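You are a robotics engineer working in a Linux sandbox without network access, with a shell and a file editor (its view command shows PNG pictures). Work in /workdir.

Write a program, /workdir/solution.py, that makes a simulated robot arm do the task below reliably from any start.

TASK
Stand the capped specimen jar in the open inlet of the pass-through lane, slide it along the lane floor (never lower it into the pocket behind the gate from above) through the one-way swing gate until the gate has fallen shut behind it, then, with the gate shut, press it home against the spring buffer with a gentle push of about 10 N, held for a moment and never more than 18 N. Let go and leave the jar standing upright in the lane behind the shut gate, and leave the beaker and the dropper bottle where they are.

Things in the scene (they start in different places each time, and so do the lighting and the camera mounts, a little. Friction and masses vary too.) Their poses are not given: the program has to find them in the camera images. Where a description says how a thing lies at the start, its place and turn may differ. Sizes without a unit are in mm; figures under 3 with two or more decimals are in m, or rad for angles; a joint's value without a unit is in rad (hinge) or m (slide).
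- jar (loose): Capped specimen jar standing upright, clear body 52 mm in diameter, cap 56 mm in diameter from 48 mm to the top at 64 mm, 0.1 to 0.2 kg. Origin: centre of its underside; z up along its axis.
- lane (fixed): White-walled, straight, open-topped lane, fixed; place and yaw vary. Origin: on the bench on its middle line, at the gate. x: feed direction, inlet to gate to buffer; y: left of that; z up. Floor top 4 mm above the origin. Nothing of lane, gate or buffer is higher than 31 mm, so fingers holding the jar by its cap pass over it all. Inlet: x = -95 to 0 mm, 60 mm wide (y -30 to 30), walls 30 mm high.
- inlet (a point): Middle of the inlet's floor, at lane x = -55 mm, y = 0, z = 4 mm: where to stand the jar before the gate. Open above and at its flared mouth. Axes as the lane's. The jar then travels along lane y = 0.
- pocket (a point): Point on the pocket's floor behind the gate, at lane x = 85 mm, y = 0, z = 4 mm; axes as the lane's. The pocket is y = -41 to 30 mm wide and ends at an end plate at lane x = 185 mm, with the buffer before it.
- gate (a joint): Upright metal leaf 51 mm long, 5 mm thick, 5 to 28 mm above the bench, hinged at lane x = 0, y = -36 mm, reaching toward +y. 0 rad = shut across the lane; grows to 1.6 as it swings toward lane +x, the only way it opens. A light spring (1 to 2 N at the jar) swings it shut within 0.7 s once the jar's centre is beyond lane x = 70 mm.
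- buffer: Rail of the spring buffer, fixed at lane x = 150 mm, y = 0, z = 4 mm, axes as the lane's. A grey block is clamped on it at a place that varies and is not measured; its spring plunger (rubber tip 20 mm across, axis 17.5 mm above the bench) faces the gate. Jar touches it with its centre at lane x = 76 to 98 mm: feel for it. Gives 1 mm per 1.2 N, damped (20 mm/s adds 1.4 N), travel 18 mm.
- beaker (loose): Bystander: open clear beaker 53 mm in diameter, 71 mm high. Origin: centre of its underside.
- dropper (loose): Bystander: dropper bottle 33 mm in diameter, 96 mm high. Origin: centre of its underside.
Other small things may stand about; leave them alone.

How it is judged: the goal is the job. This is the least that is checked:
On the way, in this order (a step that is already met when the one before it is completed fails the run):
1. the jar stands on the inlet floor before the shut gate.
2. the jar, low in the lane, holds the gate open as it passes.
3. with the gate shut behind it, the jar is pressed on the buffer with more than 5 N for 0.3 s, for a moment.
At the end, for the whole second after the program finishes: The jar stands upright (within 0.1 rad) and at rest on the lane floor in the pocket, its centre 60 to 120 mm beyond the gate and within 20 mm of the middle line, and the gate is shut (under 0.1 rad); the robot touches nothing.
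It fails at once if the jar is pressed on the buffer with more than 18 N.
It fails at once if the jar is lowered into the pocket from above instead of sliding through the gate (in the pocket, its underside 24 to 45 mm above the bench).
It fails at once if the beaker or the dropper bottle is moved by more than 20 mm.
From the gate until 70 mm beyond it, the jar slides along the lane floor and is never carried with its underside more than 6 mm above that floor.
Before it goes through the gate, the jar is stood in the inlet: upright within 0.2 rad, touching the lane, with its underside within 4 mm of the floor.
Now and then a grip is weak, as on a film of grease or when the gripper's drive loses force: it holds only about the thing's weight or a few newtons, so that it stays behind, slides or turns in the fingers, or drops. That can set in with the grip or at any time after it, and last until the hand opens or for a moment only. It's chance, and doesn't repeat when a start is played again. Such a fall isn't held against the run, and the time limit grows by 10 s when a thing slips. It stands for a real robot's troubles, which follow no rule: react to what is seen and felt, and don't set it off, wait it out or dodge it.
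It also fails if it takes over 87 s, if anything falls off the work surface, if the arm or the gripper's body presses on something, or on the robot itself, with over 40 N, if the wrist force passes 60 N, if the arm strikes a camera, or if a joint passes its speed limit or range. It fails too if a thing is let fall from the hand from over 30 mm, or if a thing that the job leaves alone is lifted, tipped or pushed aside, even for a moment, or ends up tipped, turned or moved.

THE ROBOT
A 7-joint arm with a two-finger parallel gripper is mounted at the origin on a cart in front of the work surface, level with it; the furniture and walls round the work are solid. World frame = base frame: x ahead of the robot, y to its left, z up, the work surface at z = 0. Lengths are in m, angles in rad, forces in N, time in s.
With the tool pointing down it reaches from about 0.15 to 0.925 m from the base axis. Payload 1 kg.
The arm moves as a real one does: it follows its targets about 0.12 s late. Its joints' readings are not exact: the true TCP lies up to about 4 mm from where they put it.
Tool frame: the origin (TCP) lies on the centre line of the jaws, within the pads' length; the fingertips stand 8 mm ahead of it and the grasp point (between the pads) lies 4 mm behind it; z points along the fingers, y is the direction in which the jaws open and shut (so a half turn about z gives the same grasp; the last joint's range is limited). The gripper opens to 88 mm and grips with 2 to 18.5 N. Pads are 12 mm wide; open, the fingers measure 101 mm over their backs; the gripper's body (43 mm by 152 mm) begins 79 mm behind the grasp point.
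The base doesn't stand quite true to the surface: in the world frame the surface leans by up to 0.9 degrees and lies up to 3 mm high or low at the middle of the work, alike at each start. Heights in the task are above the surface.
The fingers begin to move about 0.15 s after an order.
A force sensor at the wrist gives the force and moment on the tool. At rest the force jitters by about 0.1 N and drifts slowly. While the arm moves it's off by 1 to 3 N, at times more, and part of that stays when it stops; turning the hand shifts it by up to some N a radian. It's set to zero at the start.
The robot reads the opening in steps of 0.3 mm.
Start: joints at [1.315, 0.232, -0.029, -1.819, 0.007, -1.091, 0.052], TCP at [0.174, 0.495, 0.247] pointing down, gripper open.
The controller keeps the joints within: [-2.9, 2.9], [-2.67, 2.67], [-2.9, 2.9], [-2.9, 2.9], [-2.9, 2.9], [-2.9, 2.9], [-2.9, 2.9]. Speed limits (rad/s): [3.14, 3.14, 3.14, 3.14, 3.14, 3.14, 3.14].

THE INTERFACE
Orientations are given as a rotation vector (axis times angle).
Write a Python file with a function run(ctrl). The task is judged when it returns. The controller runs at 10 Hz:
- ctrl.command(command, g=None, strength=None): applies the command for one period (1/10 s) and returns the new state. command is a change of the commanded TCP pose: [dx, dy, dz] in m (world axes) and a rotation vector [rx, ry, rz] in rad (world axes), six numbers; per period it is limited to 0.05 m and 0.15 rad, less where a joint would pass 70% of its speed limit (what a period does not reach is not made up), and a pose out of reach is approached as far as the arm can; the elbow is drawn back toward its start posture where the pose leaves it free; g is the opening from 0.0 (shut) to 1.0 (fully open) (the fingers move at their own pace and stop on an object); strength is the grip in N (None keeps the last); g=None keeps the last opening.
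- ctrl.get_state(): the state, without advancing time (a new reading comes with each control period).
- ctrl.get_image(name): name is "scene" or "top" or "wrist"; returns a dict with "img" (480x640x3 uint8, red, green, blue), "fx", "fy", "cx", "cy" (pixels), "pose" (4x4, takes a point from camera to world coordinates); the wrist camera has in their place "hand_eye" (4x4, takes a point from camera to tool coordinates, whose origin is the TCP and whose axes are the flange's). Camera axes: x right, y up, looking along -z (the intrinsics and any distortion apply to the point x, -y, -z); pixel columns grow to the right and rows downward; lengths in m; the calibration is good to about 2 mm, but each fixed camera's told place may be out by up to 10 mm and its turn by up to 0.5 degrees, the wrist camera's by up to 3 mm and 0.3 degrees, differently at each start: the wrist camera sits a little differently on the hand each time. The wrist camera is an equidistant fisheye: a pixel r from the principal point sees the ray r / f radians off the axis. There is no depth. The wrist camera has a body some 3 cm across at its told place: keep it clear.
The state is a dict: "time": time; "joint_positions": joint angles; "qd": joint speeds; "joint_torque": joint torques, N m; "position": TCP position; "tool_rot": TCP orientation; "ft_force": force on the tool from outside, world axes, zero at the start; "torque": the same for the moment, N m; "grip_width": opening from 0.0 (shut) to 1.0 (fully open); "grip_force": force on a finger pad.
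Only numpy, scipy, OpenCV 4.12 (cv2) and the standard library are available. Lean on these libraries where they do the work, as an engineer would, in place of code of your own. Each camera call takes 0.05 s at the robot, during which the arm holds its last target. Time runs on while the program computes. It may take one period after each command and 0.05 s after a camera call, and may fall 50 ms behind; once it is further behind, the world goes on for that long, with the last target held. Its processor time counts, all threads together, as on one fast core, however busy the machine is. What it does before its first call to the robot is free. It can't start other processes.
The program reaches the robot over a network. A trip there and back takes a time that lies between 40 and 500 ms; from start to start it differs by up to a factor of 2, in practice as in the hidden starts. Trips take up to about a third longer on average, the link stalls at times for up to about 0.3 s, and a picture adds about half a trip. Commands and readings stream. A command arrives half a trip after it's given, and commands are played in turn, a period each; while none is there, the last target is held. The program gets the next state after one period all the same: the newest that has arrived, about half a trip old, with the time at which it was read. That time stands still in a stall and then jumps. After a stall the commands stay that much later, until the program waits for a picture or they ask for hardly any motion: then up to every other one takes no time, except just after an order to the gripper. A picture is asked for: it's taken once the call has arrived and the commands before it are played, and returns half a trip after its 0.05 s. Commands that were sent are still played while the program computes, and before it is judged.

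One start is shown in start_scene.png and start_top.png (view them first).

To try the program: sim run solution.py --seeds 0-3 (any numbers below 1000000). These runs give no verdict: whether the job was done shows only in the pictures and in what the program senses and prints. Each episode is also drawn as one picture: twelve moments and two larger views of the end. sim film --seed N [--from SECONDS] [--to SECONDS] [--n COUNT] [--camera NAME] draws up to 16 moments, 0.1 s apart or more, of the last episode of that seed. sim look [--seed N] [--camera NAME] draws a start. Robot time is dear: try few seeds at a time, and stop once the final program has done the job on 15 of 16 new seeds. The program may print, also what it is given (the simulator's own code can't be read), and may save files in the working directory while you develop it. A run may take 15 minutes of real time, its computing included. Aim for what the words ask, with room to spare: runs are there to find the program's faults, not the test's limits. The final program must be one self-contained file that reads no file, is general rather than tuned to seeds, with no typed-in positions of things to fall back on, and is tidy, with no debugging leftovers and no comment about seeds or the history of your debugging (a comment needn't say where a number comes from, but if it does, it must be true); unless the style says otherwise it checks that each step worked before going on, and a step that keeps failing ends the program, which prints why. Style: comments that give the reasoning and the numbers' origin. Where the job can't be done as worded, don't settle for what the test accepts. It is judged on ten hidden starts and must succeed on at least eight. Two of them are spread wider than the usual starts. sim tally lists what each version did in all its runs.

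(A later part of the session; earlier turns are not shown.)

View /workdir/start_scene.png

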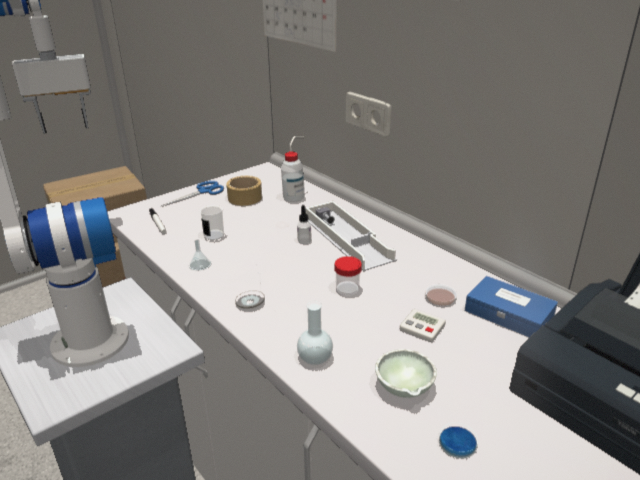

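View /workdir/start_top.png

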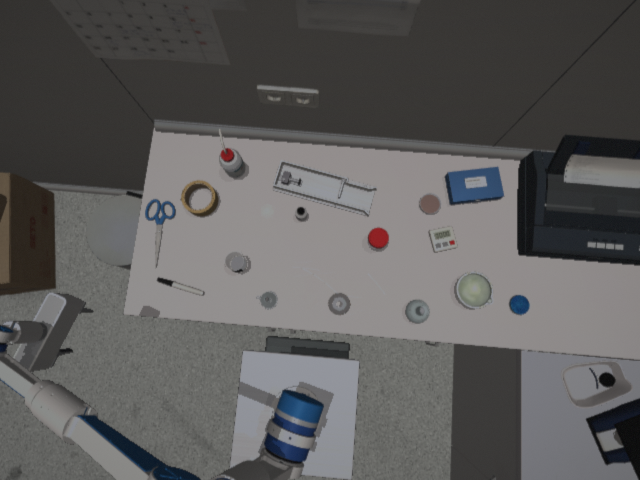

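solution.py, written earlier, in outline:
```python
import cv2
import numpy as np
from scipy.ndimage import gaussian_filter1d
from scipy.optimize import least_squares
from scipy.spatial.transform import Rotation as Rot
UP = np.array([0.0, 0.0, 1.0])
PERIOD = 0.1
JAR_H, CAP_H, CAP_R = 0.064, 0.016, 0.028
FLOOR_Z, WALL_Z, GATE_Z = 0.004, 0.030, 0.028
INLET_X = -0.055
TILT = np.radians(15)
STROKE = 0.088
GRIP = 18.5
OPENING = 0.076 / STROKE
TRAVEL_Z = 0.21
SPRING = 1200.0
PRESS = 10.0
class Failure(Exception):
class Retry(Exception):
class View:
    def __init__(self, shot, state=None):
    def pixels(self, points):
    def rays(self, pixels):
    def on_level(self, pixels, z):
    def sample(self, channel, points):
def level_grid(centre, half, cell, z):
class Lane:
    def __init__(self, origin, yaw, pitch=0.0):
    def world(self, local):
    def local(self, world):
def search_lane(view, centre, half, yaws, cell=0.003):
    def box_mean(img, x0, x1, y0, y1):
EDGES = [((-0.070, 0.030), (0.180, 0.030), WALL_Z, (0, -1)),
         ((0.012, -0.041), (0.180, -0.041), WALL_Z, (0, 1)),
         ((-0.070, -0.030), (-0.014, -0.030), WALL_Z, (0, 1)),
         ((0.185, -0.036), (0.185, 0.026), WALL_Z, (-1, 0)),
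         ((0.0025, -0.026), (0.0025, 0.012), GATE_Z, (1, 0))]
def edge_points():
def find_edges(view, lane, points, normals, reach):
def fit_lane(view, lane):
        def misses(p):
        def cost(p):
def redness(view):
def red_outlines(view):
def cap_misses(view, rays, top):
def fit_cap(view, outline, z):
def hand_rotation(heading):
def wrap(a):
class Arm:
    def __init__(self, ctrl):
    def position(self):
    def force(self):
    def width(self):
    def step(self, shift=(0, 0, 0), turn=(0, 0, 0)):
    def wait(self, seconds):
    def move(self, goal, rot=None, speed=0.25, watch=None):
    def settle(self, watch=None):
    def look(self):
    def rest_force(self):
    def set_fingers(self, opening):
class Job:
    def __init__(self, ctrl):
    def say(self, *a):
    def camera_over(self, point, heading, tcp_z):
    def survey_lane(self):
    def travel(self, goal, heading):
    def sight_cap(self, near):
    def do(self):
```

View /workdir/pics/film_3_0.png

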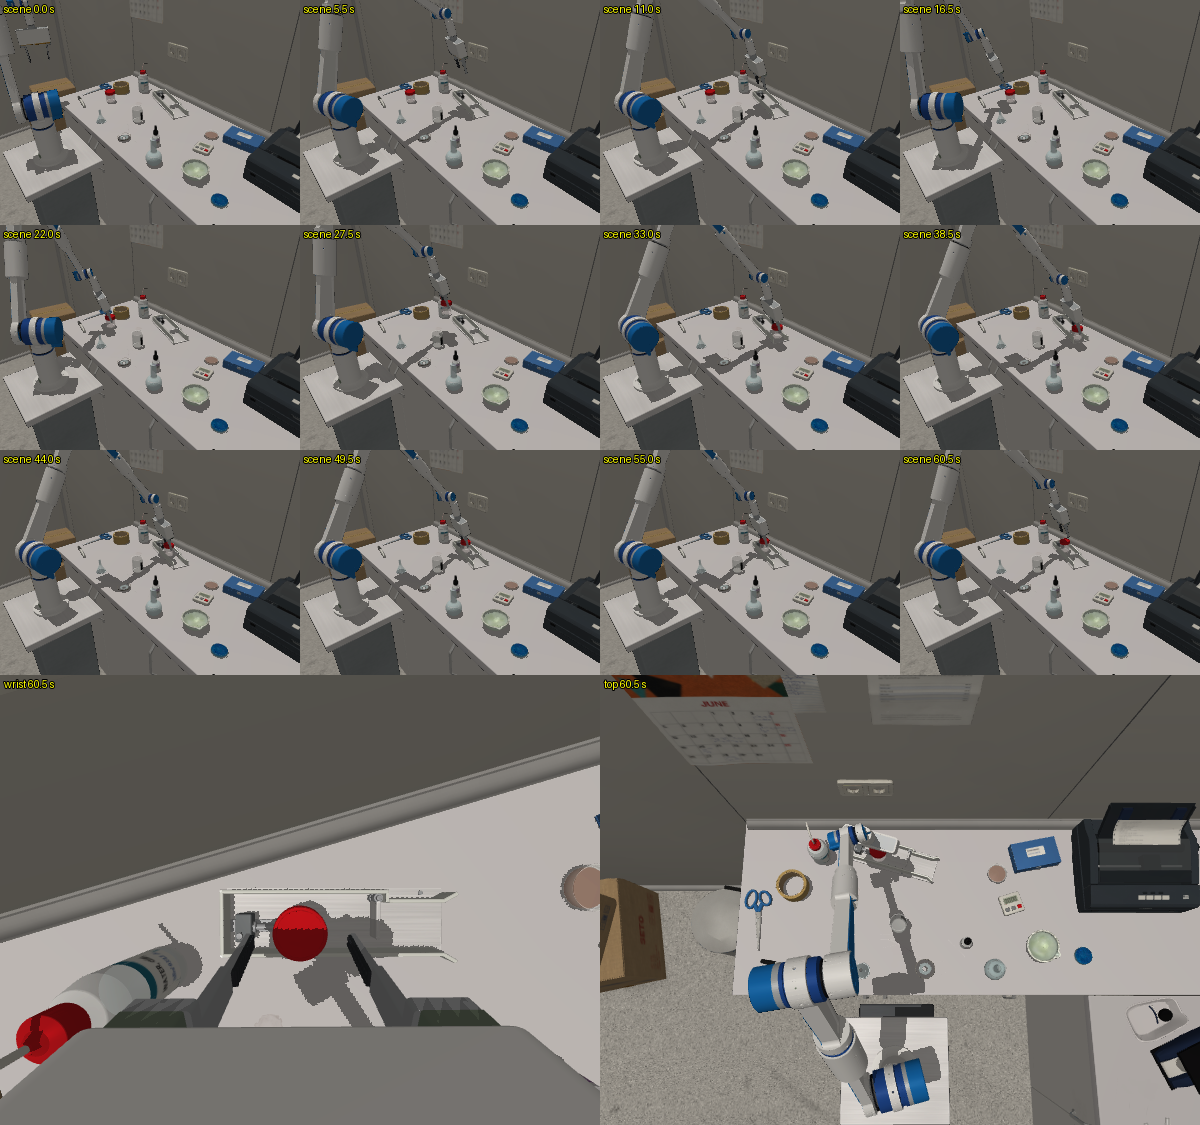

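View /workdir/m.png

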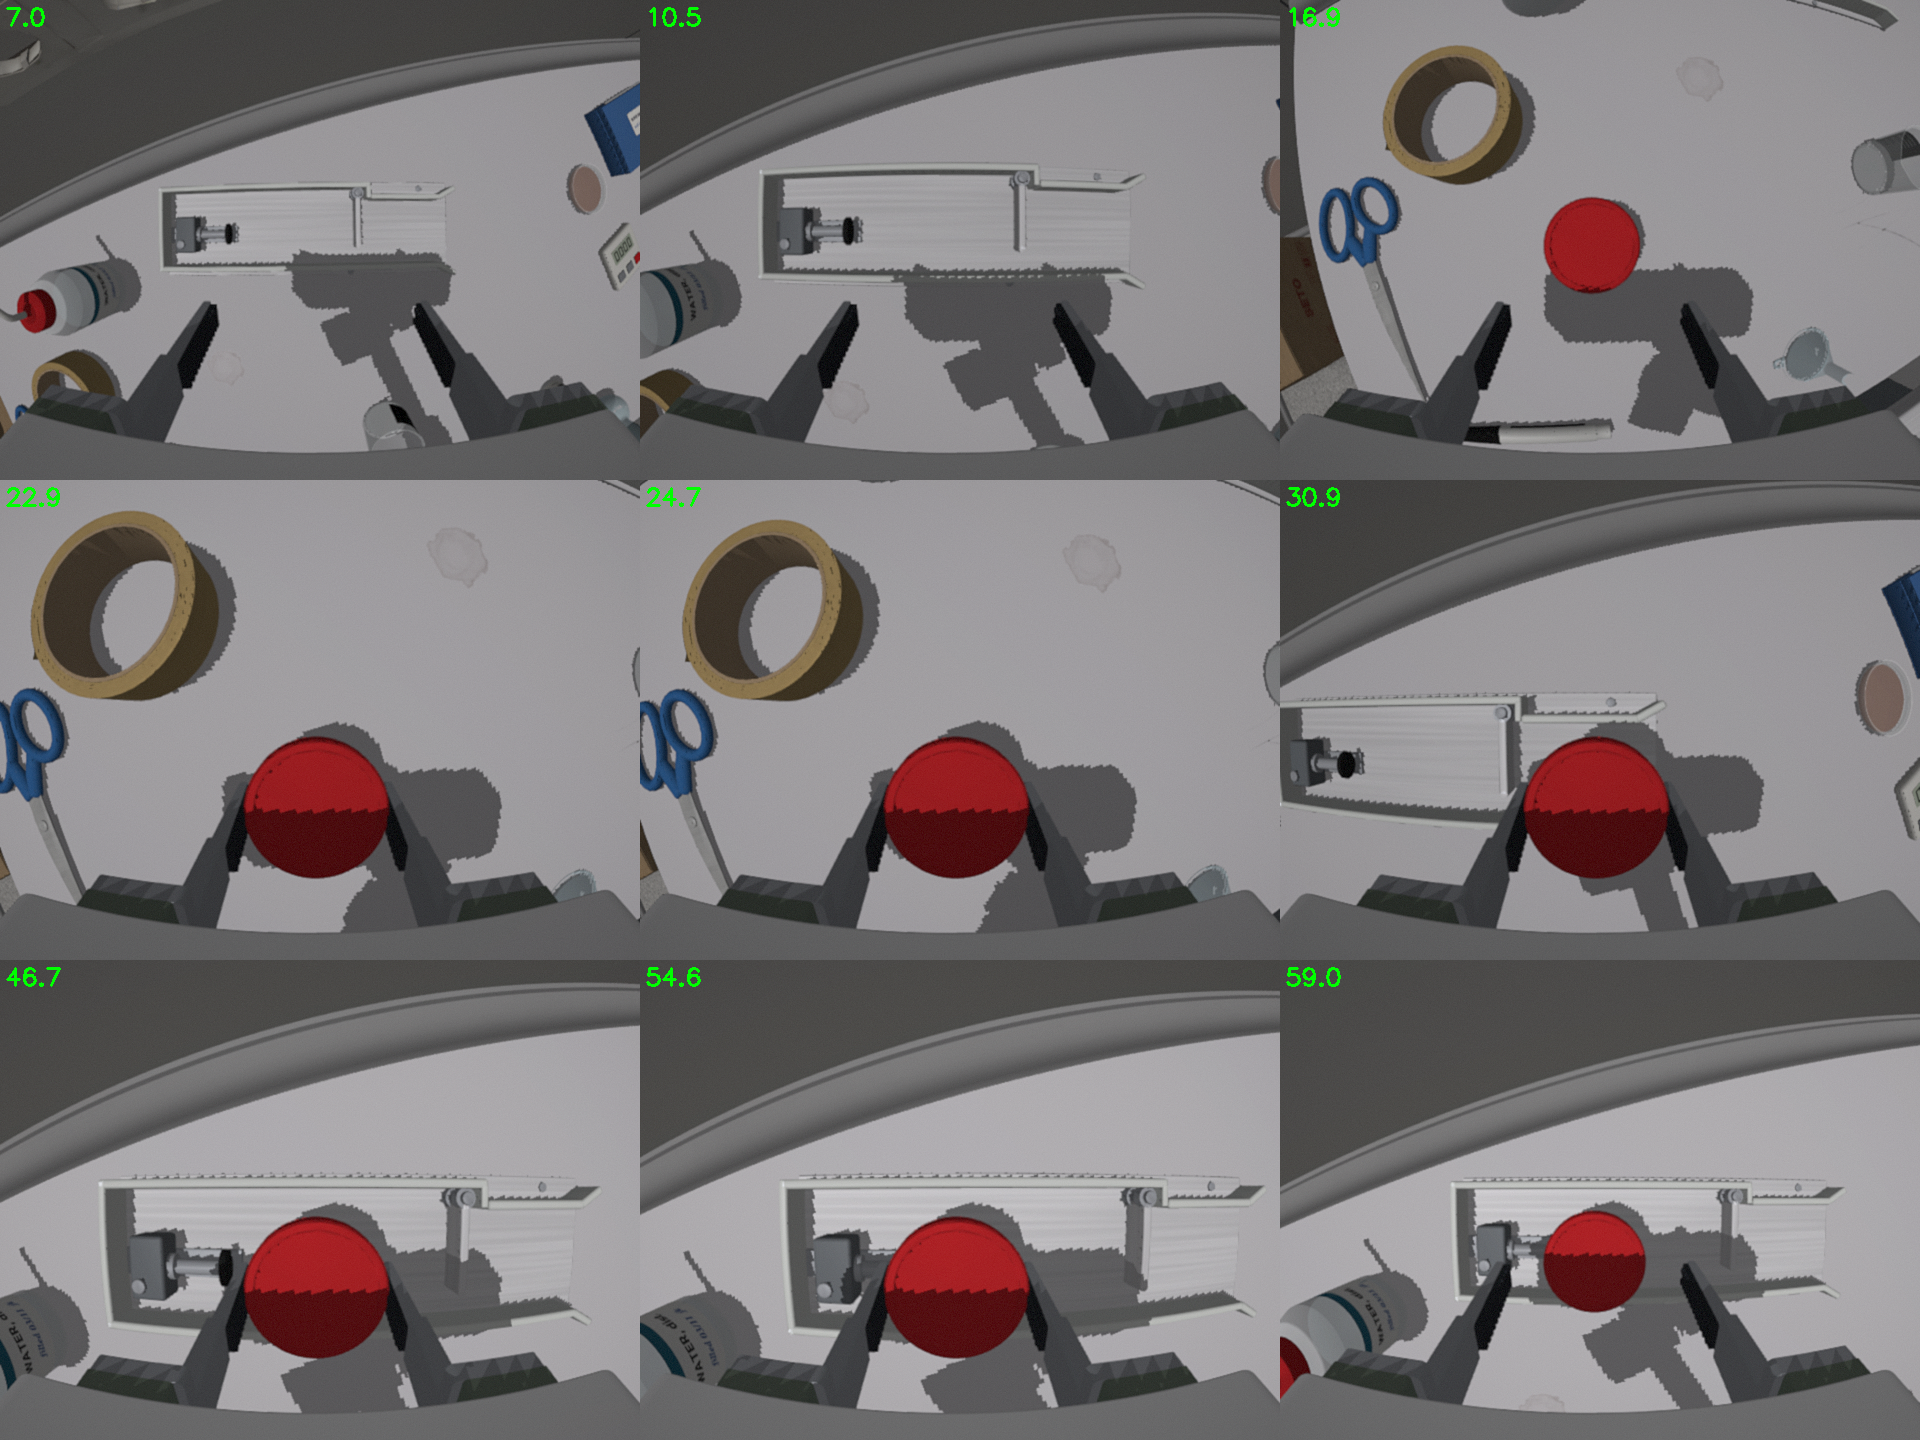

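```bash
cd /workdir; cat > t2.py <<'E'
import solution as S, pickle,glob,numpy as np,cv2
from solution import *
np.set_printoptions(precision=4,suppress=True,linewidth=150)
o=pickle.load(open('d/p1.pkl','rb'))
log,img=pickle.load(open(sorted(glob.glob('d/run_*'))[0],'rb'))
W=[View(i,s) for n,i,s in img if n=='wrist']
vs=[View(*o['w'][0]),View(*o['w'][1]),W[2],W[3],W[6],W[8]]
for R in (0.028,0.0275,0.027):
  S.CAP_R=R
  print(R,[ (round(v.eye[2],3),fit_cap(v,max(red_outlines(v),key=len),0.064)[0]) for v in vs])
a=W[3].img[240:410,230:400,::-1]; b=W[2].img[190:300,255:365,::-1]
cv2.imwrite('m.png',np.hstack([cv2.resize(x,(850,850),interpolation=cv2.INTER_CUBIC) for x in (a,b)]))
for c,g,s in log:
    if 18<s['time']<22.5: print('%.2f'%s['time'],g,c[:3],s['position'],'%.3f %.1f %.1f'%(np.abs(s['qd']).max(),s['grip_width']*88,s['grip_force']))
E
python3 t2.py
```

View /workdir/m.png

```text
0.028 [(np.float64(0.355), array([0.4371, 0.2585, 0.0561])), (np.float64(0.275), array([0.4372, 0.2574, 0.0583])), (np.float64(0.275), array([0.437 , 0.2581, 0.0583])), (np.float64(0.199), array([0.4367, 0.2574, 0.0611])), (np.float64(0.201), array([0.6587, 0.0375, 0.0629])), (np.float64(0.262), array([0.6634, 0.0567, 0.0611]))]
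0.0275 [(np.float64(0.355), array([0.4373, 0.2585, 0.0614])), (np.float64(0.275), array([0.4374, 0.2574, 0.0621])), (np.float64(0.275), array([0.4371, 0.2581, 0.0622])), (np.float64(0.199), array([0.4374, 0.2572, 0.0635])), (np.float64(0.201), array([0.6594, 0.0373, 0.0654])), (np.float64(0.262), array([0.6641, 0.0565, 0.0647]))]
0.027 [(np.float64(0.355), array([0.4375, 0.2584, 0.0667])), (np.float64(0.275), array([0.4376, 0.2573, 0.066 ])), (np.float64(0.275), array([0.4373, 0.258 , 0.066 ])), (np.float64(0.199), array([0.438, 0.257, 0.066])), (np.float64(0.201), array([0.66  , 0.0371, 0.0678])), (np.float64(0.262), array([0.6647, 0.0563, 0.0683]))]
18.03 0.8636363636363636 [ 0.      0.     -0.0055] [0.4382 0.2578 0.0751] 0.058 76.2 0.0
18.13 0.8636363636363636 [ 0.      0.     -0.0055] [0.4392 0.2575 0.0735] 0.070 76.2 0.0
18.24 0.8636363636363636 [ 0.      0.     -0.0048] [0.4401 0.2581 0.0705] 0.104 76.2 0.0
18.33 0.8636363636363636 [ 0.      0.     -0.0034] [0.4402 0.2585 0.0663] 0.124 76.2 0.0
18.45 0.8636363636363636 [ 0.      0.     -0.0013] [0.4394 0.2583 0.0596] 0.133 76.2 0.0
18.53 0.8636363636363636 [0. 0. 0.] [0.439  0.2581 0.0549] 0.126 76.2 0.0
18.63 0.8636363636363636 [0. 0. 0.] [0.4388 0.2581 0.05  ] 0.102 76.2 0.0
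18.72 0.8636363636363636 [0. 0. 0.] [0.4386 0.258  0.0471] 0.066 76.2 0.0
18.83 0.8636363636363636 [0. 0. 0.] [0.4386 0.258  0.0452] 0.029 76.2 0.0
18.94 0.8636363636363636 [0. 0. 0.] [0.4385 0.2579 0.0449] 0.029 76.2 0.0
19.04 0.8636363636363636 [0. 0. 0.] [0.4383 0.2577 0.0448] 0.029 76.2 0.0
19.14 0.8636363636363636 [0. 0. 0.] [0.4381 0.2575 0.0447] 0.027 76.2 0.0
19.25 0.8636363636363636 [0. 0. 0.] [0.4379 0.2574 0.0446] 0.028 76.2 0.0
19.34 0.8636363636363636 [0. 0. 0.] [0.4382 0.2576 0.0447] 0.026 76.2 0.0
19.43 0.8636363636363636 [0. 0. 0.] [0.4384 0.2578 0.0448] 0.025 76.2 0.0
19.52 0.8636363636363636 [0. 0. 0.] [0.4385 0.2579 0.0448] 0.024 76.2 0.0
19.64 0.8636363636363636 [0. 0. 0.] [0.4386 0.258  0.0449] 0.025 76.2 0.0
19.73 0.8636363636363636 [0. 0. 0.] [0.4386 0.258  0.0449] 0.023 76.2 0.0
19.83 0.8636363636363636 [0. 0. 0.] [0.4386 0.258  0.0449] 0.023 76.2 0.0
19.93 0.8636363636363636 [0. 0. 0.] [0.4386 0.258  0.0449] 0.021 76.2 0.0
20.04 0.8636363636363636 [0. 0. 0.] [0.4386 0.258  0.0449] 0.022 76.2 0.0
20.14 0.8636363636363636 [0. 0. 0.] [0.4386 0.258  0.0449] 0.020 76.2 0.0
20.22 0.8636363636363636 [0. 0. 0.] [0.4387 0.258  0.0449] 0.022 76.2 0.0
20.33 0.8636363636363636 [0. 0. 0.] [0.4387 0.258  0.0449] 0.020 76.2 0.0
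20.43 0.8636363636363636 [0. 0. 0.] [0.4387 0.258  0.0449] 0.019 76.2 0.0
20.54 0.8636363636363636 [0. 0. 0.] [0.4387 0.258  0.0449] 0.019 76.2 0.0
20.64 0.8636363636363636 [0. 0. 0.] [0.4387 0.258  0.0449] 0.018 76.2 0.0
20.73 0.8636363636363636 [0. 0. 0.] [0.4387 0.258  0.0449] 0.018 76.2 0.0
20.85 0.8636363636363636 [0. 0. 0.] [0.4387 0.258  0.0449] 0.018 76.2 0.0
20.94 0.8636363636363636 [0. 0. 0.] [0.4387 0.258  0.0449] 0.015 76.2 0.0
21.03 0.8636363636363636 [0. 0. 0.] [0.4386 0.258  0.0449] 0.016 76.2 0.0
21.13 0.8636363636363636 [0. 0. 0.] [0.4387 0.258  0.0449] 0.016 76.2 0.0
21.22 0.8636363636363636 [0. 0. 0.] [0.4387 0.258  0.0449] 0.016 76.2 0.0
21.34 0.0 [0. 0. 0.] [0.4387 0.258  0.0449] 0.014 76.2 0.0
21.43 0.0 [0. 0. 0.] [0.4387 0.258  0.0449] 0.014 76.2 0.0
21.54 0.0 [0. 0. 0.] [0.4387 0.258  0.0449] 0.014 76.2 0.0
21.63 0.0 [0. 0. 0.] [0.4386 0.258  0.0449] 0.015 76.2 0.0
21.74 0.0 [0. 0. 0.] [0.4387 0.258  0.0449] 0.013 69.8 0.0
21.84 0.0 [0. 0. 0.] [0.4387 0.2581 0.0449] 0.024 54.2 18.6
21.94 0.0 [0. 0. 0.] [0.4387 0.2581 0.0449] 0.014 54.2 18.5
22.02 0.0 [0. 0. 0.] [0.4387 0.2581 0.0449] 0.013 54.2 18.5
22.14 0.0 [0. 0. 0.] [0.4387 0.2581 0.0449] 0.012 54.2 18.5
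22.24 0.0 [0. 0. 0.] [0.4387 0.2581 0.0449] 0.012 54.2 18.5
22.34 0.0 [0. 0. 0.] [0.4386 0.2581 0.0449] 0.012 54.2 18.5
22.44 0.0 [0. 0. 0.] [0.4386 0.2581 0.0449] 0.012 54.2 18.5
```

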